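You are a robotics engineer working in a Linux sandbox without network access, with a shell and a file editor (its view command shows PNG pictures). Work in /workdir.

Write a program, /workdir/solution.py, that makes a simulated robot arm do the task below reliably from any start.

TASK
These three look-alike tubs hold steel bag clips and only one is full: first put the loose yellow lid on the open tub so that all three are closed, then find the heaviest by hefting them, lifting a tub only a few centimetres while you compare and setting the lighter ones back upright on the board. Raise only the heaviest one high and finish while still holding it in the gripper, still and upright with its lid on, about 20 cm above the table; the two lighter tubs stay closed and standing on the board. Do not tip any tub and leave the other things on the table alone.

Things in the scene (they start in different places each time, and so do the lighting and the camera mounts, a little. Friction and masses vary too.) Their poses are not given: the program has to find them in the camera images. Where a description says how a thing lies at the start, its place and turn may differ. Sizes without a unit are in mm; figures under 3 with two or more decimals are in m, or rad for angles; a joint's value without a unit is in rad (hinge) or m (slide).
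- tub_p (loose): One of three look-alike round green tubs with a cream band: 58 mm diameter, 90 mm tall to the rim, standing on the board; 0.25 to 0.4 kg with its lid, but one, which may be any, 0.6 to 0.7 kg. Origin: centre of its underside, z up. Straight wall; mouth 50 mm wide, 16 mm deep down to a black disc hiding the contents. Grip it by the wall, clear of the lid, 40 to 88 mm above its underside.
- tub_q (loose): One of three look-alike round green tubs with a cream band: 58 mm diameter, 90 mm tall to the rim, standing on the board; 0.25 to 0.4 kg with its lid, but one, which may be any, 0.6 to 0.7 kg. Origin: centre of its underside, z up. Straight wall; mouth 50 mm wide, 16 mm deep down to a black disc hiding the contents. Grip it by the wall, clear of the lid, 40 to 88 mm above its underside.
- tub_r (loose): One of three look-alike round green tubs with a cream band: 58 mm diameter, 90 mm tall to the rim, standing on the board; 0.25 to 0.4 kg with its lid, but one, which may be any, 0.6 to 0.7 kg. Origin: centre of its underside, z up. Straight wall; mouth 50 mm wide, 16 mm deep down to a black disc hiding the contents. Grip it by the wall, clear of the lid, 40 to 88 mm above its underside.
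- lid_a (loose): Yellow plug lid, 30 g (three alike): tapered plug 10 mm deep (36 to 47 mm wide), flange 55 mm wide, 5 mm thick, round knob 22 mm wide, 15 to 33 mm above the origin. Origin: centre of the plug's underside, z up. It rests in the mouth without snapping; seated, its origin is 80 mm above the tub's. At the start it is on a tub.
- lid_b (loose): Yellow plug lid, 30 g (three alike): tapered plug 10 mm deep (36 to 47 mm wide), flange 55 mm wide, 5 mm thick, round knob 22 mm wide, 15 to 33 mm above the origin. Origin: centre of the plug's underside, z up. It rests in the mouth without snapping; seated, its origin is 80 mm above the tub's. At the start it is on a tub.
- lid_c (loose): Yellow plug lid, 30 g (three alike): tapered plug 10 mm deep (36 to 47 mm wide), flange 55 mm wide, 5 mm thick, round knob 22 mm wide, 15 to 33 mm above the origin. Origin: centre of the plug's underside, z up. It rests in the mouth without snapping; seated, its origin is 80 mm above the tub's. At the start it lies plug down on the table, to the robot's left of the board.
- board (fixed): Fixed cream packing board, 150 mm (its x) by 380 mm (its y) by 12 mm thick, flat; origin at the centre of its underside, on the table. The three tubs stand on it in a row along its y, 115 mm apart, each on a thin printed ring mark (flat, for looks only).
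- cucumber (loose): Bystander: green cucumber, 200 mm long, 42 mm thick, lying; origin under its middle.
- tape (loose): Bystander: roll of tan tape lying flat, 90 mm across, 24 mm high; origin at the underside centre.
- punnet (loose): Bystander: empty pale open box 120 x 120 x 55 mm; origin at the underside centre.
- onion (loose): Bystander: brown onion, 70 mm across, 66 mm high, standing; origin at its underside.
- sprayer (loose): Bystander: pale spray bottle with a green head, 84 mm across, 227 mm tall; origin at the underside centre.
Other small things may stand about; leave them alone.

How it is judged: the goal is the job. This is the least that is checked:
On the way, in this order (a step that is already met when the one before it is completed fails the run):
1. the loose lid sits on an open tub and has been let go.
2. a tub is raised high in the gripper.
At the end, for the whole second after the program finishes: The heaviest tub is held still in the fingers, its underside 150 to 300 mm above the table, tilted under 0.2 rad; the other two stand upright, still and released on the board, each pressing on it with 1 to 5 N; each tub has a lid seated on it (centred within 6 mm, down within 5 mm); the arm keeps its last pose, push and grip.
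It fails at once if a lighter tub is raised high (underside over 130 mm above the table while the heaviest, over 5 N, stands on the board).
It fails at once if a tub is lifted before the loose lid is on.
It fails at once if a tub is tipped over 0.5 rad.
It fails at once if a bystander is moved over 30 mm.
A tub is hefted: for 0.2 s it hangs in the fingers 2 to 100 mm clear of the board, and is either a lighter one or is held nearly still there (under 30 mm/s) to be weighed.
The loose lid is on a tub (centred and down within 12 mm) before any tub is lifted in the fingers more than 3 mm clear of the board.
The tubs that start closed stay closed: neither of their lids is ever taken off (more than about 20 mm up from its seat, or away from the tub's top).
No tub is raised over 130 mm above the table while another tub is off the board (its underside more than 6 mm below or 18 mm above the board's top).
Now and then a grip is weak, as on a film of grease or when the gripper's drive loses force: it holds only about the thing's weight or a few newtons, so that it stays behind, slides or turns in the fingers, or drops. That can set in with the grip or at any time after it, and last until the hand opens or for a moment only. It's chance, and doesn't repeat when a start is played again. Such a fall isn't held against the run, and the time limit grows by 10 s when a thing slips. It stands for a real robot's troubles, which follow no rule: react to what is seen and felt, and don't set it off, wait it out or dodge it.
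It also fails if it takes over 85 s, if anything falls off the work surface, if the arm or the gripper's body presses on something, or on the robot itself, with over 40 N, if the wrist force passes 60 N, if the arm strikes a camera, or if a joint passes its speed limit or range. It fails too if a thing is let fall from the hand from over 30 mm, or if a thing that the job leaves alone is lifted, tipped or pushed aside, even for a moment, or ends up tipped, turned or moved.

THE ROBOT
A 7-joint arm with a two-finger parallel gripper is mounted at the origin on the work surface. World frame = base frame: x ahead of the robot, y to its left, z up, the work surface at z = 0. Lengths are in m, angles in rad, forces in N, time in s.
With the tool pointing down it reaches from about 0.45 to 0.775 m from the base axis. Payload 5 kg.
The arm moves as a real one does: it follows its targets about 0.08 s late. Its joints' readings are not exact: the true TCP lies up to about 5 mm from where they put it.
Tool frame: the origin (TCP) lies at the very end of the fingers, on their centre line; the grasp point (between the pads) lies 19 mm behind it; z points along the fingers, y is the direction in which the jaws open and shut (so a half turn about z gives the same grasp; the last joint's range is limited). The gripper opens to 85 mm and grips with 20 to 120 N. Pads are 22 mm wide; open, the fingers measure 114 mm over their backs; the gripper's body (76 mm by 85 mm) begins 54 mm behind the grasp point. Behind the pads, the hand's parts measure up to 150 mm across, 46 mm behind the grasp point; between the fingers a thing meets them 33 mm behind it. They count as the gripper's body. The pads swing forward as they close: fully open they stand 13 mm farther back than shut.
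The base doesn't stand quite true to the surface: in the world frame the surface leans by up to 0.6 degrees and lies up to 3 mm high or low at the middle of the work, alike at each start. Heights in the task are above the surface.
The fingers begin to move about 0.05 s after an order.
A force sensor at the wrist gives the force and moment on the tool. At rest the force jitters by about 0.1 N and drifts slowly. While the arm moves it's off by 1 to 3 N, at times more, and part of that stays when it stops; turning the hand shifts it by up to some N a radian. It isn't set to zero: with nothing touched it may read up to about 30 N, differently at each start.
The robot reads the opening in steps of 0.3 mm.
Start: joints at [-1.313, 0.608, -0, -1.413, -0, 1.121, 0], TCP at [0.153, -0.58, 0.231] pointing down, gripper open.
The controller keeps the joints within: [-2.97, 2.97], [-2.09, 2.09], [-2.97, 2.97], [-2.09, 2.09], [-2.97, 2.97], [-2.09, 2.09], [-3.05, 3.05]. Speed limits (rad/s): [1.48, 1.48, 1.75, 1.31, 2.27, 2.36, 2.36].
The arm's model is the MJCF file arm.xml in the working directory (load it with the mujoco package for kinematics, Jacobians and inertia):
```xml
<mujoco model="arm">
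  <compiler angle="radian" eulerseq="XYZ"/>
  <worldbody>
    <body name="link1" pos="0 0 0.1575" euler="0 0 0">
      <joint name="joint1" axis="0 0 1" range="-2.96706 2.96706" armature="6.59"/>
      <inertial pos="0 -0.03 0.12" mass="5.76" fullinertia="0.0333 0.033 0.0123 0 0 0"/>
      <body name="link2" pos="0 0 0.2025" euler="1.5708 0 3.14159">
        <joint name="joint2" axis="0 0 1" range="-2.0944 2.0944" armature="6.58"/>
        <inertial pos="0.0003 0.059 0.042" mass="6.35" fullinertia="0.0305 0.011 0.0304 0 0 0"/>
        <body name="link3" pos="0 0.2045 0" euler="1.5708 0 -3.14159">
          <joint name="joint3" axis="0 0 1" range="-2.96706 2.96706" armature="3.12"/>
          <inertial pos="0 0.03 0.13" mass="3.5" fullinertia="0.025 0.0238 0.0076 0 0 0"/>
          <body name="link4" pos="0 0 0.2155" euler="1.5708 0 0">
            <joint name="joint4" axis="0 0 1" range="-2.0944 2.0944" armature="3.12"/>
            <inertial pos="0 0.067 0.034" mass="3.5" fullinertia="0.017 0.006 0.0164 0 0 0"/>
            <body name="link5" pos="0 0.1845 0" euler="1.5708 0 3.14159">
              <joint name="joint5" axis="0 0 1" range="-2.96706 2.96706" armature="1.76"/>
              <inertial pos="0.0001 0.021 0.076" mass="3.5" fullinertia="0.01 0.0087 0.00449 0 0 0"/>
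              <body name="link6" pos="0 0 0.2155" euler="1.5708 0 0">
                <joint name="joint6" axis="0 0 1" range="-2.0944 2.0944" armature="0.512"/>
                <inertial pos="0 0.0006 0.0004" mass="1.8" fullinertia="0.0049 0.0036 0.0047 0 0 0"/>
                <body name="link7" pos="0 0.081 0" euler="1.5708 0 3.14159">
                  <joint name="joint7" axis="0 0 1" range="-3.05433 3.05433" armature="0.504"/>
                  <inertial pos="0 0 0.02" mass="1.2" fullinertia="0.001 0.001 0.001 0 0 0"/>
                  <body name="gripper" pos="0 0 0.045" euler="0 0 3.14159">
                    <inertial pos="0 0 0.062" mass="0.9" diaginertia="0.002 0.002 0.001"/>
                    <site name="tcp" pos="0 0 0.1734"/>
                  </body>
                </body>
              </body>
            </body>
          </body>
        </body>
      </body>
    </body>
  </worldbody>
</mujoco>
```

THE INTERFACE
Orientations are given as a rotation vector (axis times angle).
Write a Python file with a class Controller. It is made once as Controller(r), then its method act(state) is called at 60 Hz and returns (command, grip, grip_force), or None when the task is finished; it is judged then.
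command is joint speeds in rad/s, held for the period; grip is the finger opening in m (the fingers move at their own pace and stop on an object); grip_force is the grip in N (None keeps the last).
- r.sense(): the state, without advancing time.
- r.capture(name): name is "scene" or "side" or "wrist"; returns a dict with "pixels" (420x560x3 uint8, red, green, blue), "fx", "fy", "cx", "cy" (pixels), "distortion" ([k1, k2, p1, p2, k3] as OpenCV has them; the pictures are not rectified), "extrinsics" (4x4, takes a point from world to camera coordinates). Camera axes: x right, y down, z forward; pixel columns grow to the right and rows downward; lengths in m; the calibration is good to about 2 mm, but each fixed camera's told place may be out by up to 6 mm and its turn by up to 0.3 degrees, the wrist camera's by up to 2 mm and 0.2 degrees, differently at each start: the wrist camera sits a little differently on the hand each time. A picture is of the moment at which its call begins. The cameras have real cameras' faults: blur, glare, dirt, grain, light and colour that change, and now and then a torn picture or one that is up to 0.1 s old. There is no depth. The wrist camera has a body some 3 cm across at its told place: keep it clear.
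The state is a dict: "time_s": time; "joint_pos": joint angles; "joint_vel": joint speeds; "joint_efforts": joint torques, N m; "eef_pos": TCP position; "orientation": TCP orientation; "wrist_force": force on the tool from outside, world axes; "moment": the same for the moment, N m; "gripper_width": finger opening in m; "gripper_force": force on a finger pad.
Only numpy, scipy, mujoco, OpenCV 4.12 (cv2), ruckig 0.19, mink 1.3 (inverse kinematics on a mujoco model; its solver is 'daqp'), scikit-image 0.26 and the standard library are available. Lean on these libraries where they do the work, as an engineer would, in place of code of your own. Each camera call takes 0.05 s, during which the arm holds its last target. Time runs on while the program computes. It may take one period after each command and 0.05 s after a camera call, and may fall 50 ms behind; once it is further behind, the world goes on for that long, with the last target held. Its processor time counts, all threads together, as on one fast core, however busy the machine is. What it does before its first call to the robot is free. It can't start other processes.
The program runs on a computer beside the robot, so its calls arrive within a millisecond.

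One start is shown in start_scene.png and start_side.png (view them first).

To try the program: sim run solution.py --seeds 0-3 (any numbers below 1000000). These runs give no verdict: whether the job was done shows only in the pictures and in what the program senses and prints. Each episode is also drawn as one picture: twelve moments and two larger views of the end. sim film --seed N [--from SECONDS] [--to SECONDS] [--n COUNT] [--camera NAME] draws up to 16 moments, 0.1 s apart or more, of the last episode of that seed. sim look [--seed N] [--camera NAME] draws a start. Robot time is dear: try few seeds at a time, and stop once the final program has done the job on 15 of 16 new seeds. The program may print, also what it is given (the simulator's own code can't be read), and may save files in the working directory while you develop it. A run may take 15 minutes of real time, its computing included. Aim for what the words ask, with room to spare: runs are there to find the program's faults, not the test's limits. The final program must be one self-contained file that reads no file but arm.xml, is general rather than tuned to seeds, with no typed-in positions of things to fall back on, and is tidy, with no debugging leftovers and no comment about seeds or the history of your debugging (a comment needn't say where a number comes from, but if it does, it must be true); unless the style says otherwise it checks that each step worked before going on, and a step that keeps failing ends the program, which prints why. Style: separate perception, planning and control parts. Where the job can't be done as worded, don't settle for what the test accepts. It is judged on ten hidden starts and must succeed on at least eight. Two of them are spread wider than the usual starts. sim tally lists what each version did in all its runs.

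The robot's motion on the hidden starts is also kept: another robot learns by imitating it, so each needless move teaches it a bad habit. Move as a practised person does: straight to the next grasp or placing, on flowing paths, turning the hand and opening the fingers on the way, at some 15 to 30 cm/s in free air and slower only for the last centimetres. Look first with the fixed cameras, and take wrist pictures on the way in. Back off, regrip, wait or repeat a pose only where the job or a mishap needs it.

View /workdir/start_scene.png

View /workdir/start_side.png

```bash
cd /workdir; ls -la; sim --help; sim run --help; sim look --help; sim film --help; nproc; python --version
```

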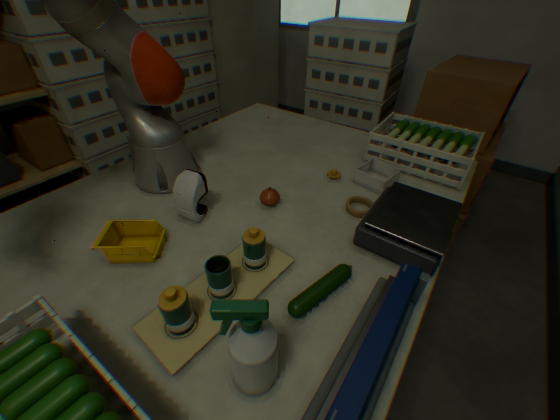

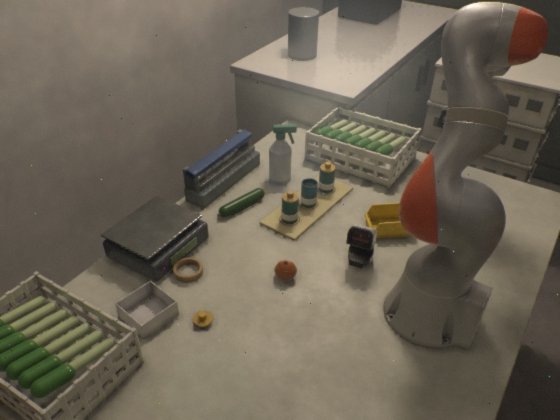

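```text
total 560
drwxr-xr-x  3 agent agent   4096 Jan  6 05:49 .
drwxr-xr-x 23 root  root    4096 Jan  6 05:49 ..
-rw-r--r--  1 agent agent   2247 Jan  1  1970 arm.xml
drwxr-xr-x  2 agent agent   4096 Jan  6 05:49 pics
-rw-r--r--  1 agent agent 242562 Jan  1  1970 start_scene.png
-rw-r--r--  1 agent agent 308547 Jan  1  1970 start_side.png
usage: sim [-h] {run,look,film,tally} ...

positional arguments:
  {run,look,film,tally}

options:
  -h, --help            show this help message and exit
usage: sim run [-h] [--seeds SEEDS] [--film] program

positional arguments:
  program

options:
  -h, --help     show this help message and exit
  --seeds SEEDS
  --film
usage: sim look [-h] [--seed SEED] [--camera CAMERA]

options:
  -h, --help       show this help message and exit
  --seed SEED
  --camera CAMERA
usage: sim film [-h] [--seed SEED] [--from START] [--to STOP] [--n N]
                [--camera CAMERA]

options:
  -h, --help       show this help message and exit
  --seed SEED
  --from START
  --to STOP
  --n N
  --camera CAMERA
4
Python 3.13.15
```

```bash
cd /workdir; mkdir -p dev data; cat > dev/grab.py <<'E'
import numpy as np, pickle, time, os
class Controller:
    def __init__(s,r):
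        s.r=r
    def act(s,st):
        d={'st':st}
        for n in ('scene','side','wrist'):
            d[n]=[s.r.capture(n) for _ in range(2)]
        k=len([f for f in os.listdir('data') if f.startswith('g')])
        pickle.dump(d,open('data/g%d.pkl'%k,'wb'))
        print(k,st)
        for n in ('scene','side','wrist'):
            c=d[n][0]; print(n,{a:b for a,b in c.items() if a!='pixels'}, np.linalg.inv(c['extrinsics'])[:3,3])
        return None
E
sim run dev/grab.py --seeds 0-1; ls data pics
```

```text
seed 0: ran (1.6 s)
  peaks (forces smoothed over 0.04 s; joint_speed as a share of its limit): {'wrist_N': 0.04, 'joint_speed': 0.0}
  printed:
    0 {'time_s': 0.0, 'joint_pos': array([-1.31300187e+00,  6.07799050e-01,  3.63580131e-06, -1.41319905e+00,
           -6.00447689e-08,  1.12059661e+00,  3.59963289e-06]), 'joint_vel': array([-0.00185707, -0.0004979 , -0.0012331 ,  0.00076906,  0.00079844,
            0.0034986 ,  0.00043181]), 'joint_efforts': array([-3.38078107e-01, -5.84280902e+01, -7.26879996e-01,  2.37492803e+01,
           -6.64606082e-01,  3.40443823e-02,  6.02186868e-03]), 'eef_pos': array([ 0.15296833, -0.5801618 ,  0.23132201]), 'orientation': array([-2.48855553e+00,  1.91746651e+00,  6.17583972e-07]), 'wrist_force': array([  6.95711815,  13.50256171, -22.62514548]), 'moment': array([ 0.46233117, -0.02600965,  0.12440182]), 'gripper_force': 0.0, 'gripper_width': 0.085347}
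    scene {'fx': 290.65555555555557, 'fy': 290.65555555555557, 'cx': 279.5, 'cy': 209.5, 'distortion': array([ 0.001 , -0.0002,  0.    ,  0.    ,  0.    ]), 'extrinsics': array([[ 0.81510988,  0.57928342,  0.00515725, -0.41728823],
           [ 0.37762138, -0.5245579 , -0.76304725, -0.13539211],
           [-0.43931534,  0.62391484, -0.64632213,  1.11507193],
           [ 0.        ,  0.        ,  0.        ,  1.        ]])} [ 0.88113092 -0.52500277  0.61953715]
    side {'fx': 517.8833333333333, 'fy': 517.8833333333333, 'cx': 274.71666666666664, 'cy': 230.14999999999998, 'distortion': array([0.0107, 0.    , 0.    , 0.    , 0.    ]), 'extrinsics': array([[-0.83540294, -0.54954376,  0.0101775 ,  0.42928016],
           [-0.34921986,  0.51639457, -0.78190929,  0.24537646],
           [ 0.42443776, -0.65676351, -0.62330914,  1.42845252],
           [ 0.        ,  0.        ,  0.        ,  1.        ]])} [-0.16197695  1.04735265  1.07786064]
    wrist {'fx': 344.295, 'fy': 343.9275, 'cx': 280.99625, 'cy': 211.92375, 'distortion': array([-0.0554 ,  0.05924, -0.00071,  0.001  , -0.01984]), 'extrinsics': array([[-9.66948995e-01, -2.54969884e-01, -1.10732889e-05,
            -1.20248657e-02],
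           [-2.44387213e-01,  9.26802840e-01,  2.85151513e-01,
             5.38258698e-01],
           [-7.26947853e-02,  2.75729675e-01, -9.58482454e-01,
             5.50256528e-01],
           [ 0.00000000e+00,  0.00000000e+00,  0.00000000e+00,
             1.00000000e+00]])} [ 0.15991689 -0.65364772  0.37392581]
seed 1: ran (1.6 s)
  peaks (forces smoothed over 0.04 s; joint_speed as a share of its limit): {'wrist_N': 0.04, 'joint_speed': 0.0}
  printed:
    1 {'time_s': 0.0, 'joint_pos': array([-1.31299954e+00,  6.07801186e-01,  3.84983026e-07, -1.41320137e+00,
            5.98440498e-07,  1.12060278e+00, -1.00780372e-06]), 'joint_vel': array([-0.00159288,  0.00017305,  0.00221377,  0.00233199,  0.00102522,
            0.00212725,  0.00094941]), 'joint_efforts': array([-3.37188945e-01, -5.84214740e+01, -7.23699344e-01,  2.37571561e+01,
           -6.58712449e-01,  3.65854694e-02,  5.91827667e-03]), 'eef_pos': array([ 0.15296725, -0.58015875,  0.23131989]), 'orientation': array([-2.48855501e+00,  1.91745821e+00,  1.50459707e-05]), 'wrist_force': array([  2.04694169, -12.7789987 ,  -5.83168005]), 'moment': array([ 0.03430177, -0.02514338,  0.04790771]), 'gripper_force': 0.0, 'gripper_width': 0.085347}
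    scene {'fx': 290.65555555555557, 'fy': 290.65555555555557, 'cx': 279.5, 'cy': 209.5, 'distortion': array([ 0.001 , -0.0002,  0.    ,  0.    ,  0.    ]), 'extrinsics': array([[ 0.82497207,  0.56505125,  0.01175447, -0.42744509],
           [ 0.35025318, -0.49482412, -0.79528096, -0.11786722],
           [-0.44355811,  0.66020161, -0.60612708,  1.10529265],
           [ 0.        ,  0.        ,  0.        ,  1.        ]])} [ 0.88417515 -0.54651115  0.58123464]
    side {'fx': 517.8833333333333, 'fy': 517.8833333333333, 'cx': 274.71666666666664, 'cy': 230.14999999999998, 'distortion': array([0.0107, 0.    , 0.    , 0.    , 0.    ]), 'extrinsics': array([[-0.85065834, -0.52528534, -0.02134717,  0.4427849 ],
           [-0.31526175,  0.54219421, -0.77886807,  0.22382291],
           [ 0.42070229, -0.65582067, -0.6268244 ,  1.44930496],
           [ 0.        ,  0.        ,  0.        ,  1.        ]])} [-0.16250445  1.06171709  1.09224044]
    wrist {'fx': 344.295, 'fy': 343.9275, 'cx': 280.99625, 'cy': 211.92375, 'distortion': array([-0.0554 ,  0.05924, -0.00071,  0.001  , -0.01984]), 'extrinsics': array([[-9.66948995e-01, -2.54969884e-01, -1.10732889e-05,
            -1.20249116e-02],
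           [-2.44387213e-01,  9.26802840e-01,  2.85151513e-01,
             5.38258396e-01],
           [-7.26947853e-02,  2.75729675e-01, -9.58482454e-01,
             5.50257686e-01],
           [ 0.00000000e+00,  0.00000000e+00,  0.00000000e+00,
             1.00000000e+00]])} [ 0.15991686 -0.65364777  0.37392701]
2 run
data:
g0.pkl
g1.pkl

pics:
```

```bash
cd /workdir; sed -i '/print(/d; /for n in .*:$/{x;s/^/x/;/xx/{x;d};x}' dev/grab.py; cat dev/grab.py; sim run dev/grab.py --seeds 2-15 | grep -v peaks; 
cat > dev/mont.py <<'E'
import pickle,cv2,numpy as np
for n in ('scene','side'):
  for h in range(2):
    ims=[pickle.load(open(f'data/g{k}.pkl','rb'))[n][0]['pixels'] for k in range(h*8,min(16,h*8+9))]
    while len(ims)<9: ims.append(pickle.load(open(f'data/g0.pkl','rb'))['wrist'][0]['pixels'])
    m=np.vstack([np.hstack(ims[i*3:i*3+3]) for i in range(3)])
    cv2.imwrite(f'dev/m_{n}{h}.png',m[...,::-1])
E
python dev/mont.py
```

View /workdir/dev/m_scene0.png

View /workdir/dev/m_side0.png

View /workdir/dev/m_side1.png

View /workdir/dev/m_scene1.png

```text
import numpy as np, pickle, time, os
class Controller:
    def __init__(s,r):
        s.r=r
    def act(s,st):
        d={'st':st}
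        for n in ('scene','side','wrist'):
            d[n]=[s.r.capture(n) for _ in range(2)]
        k=len([f for f in os.listdir('data') if f.startswith('g')])
        pickle.dump(d,open('data/g%d.pkl'%k,'wb'))
        return None
seed 2: ran (1.6 s)
seed 3: ran (1.6 s)
seed 4: ran (1.6 s)
seed 5: ran (1.6 s)
seed 6: ran (1.6 s)
seed 7: ran (1.6 s)
seed 8: ran (1.6 s)
seed 9: ran (1.6 s)
seed 10: ran (1.6 s)
seed 11: ran (1.6 s)
seed 12: ran (1.6 s)
seed 13: ran (1.6 s)
seed 14: ran (1.6 s)
seed 15: ran (1.6 s)
14 run
```

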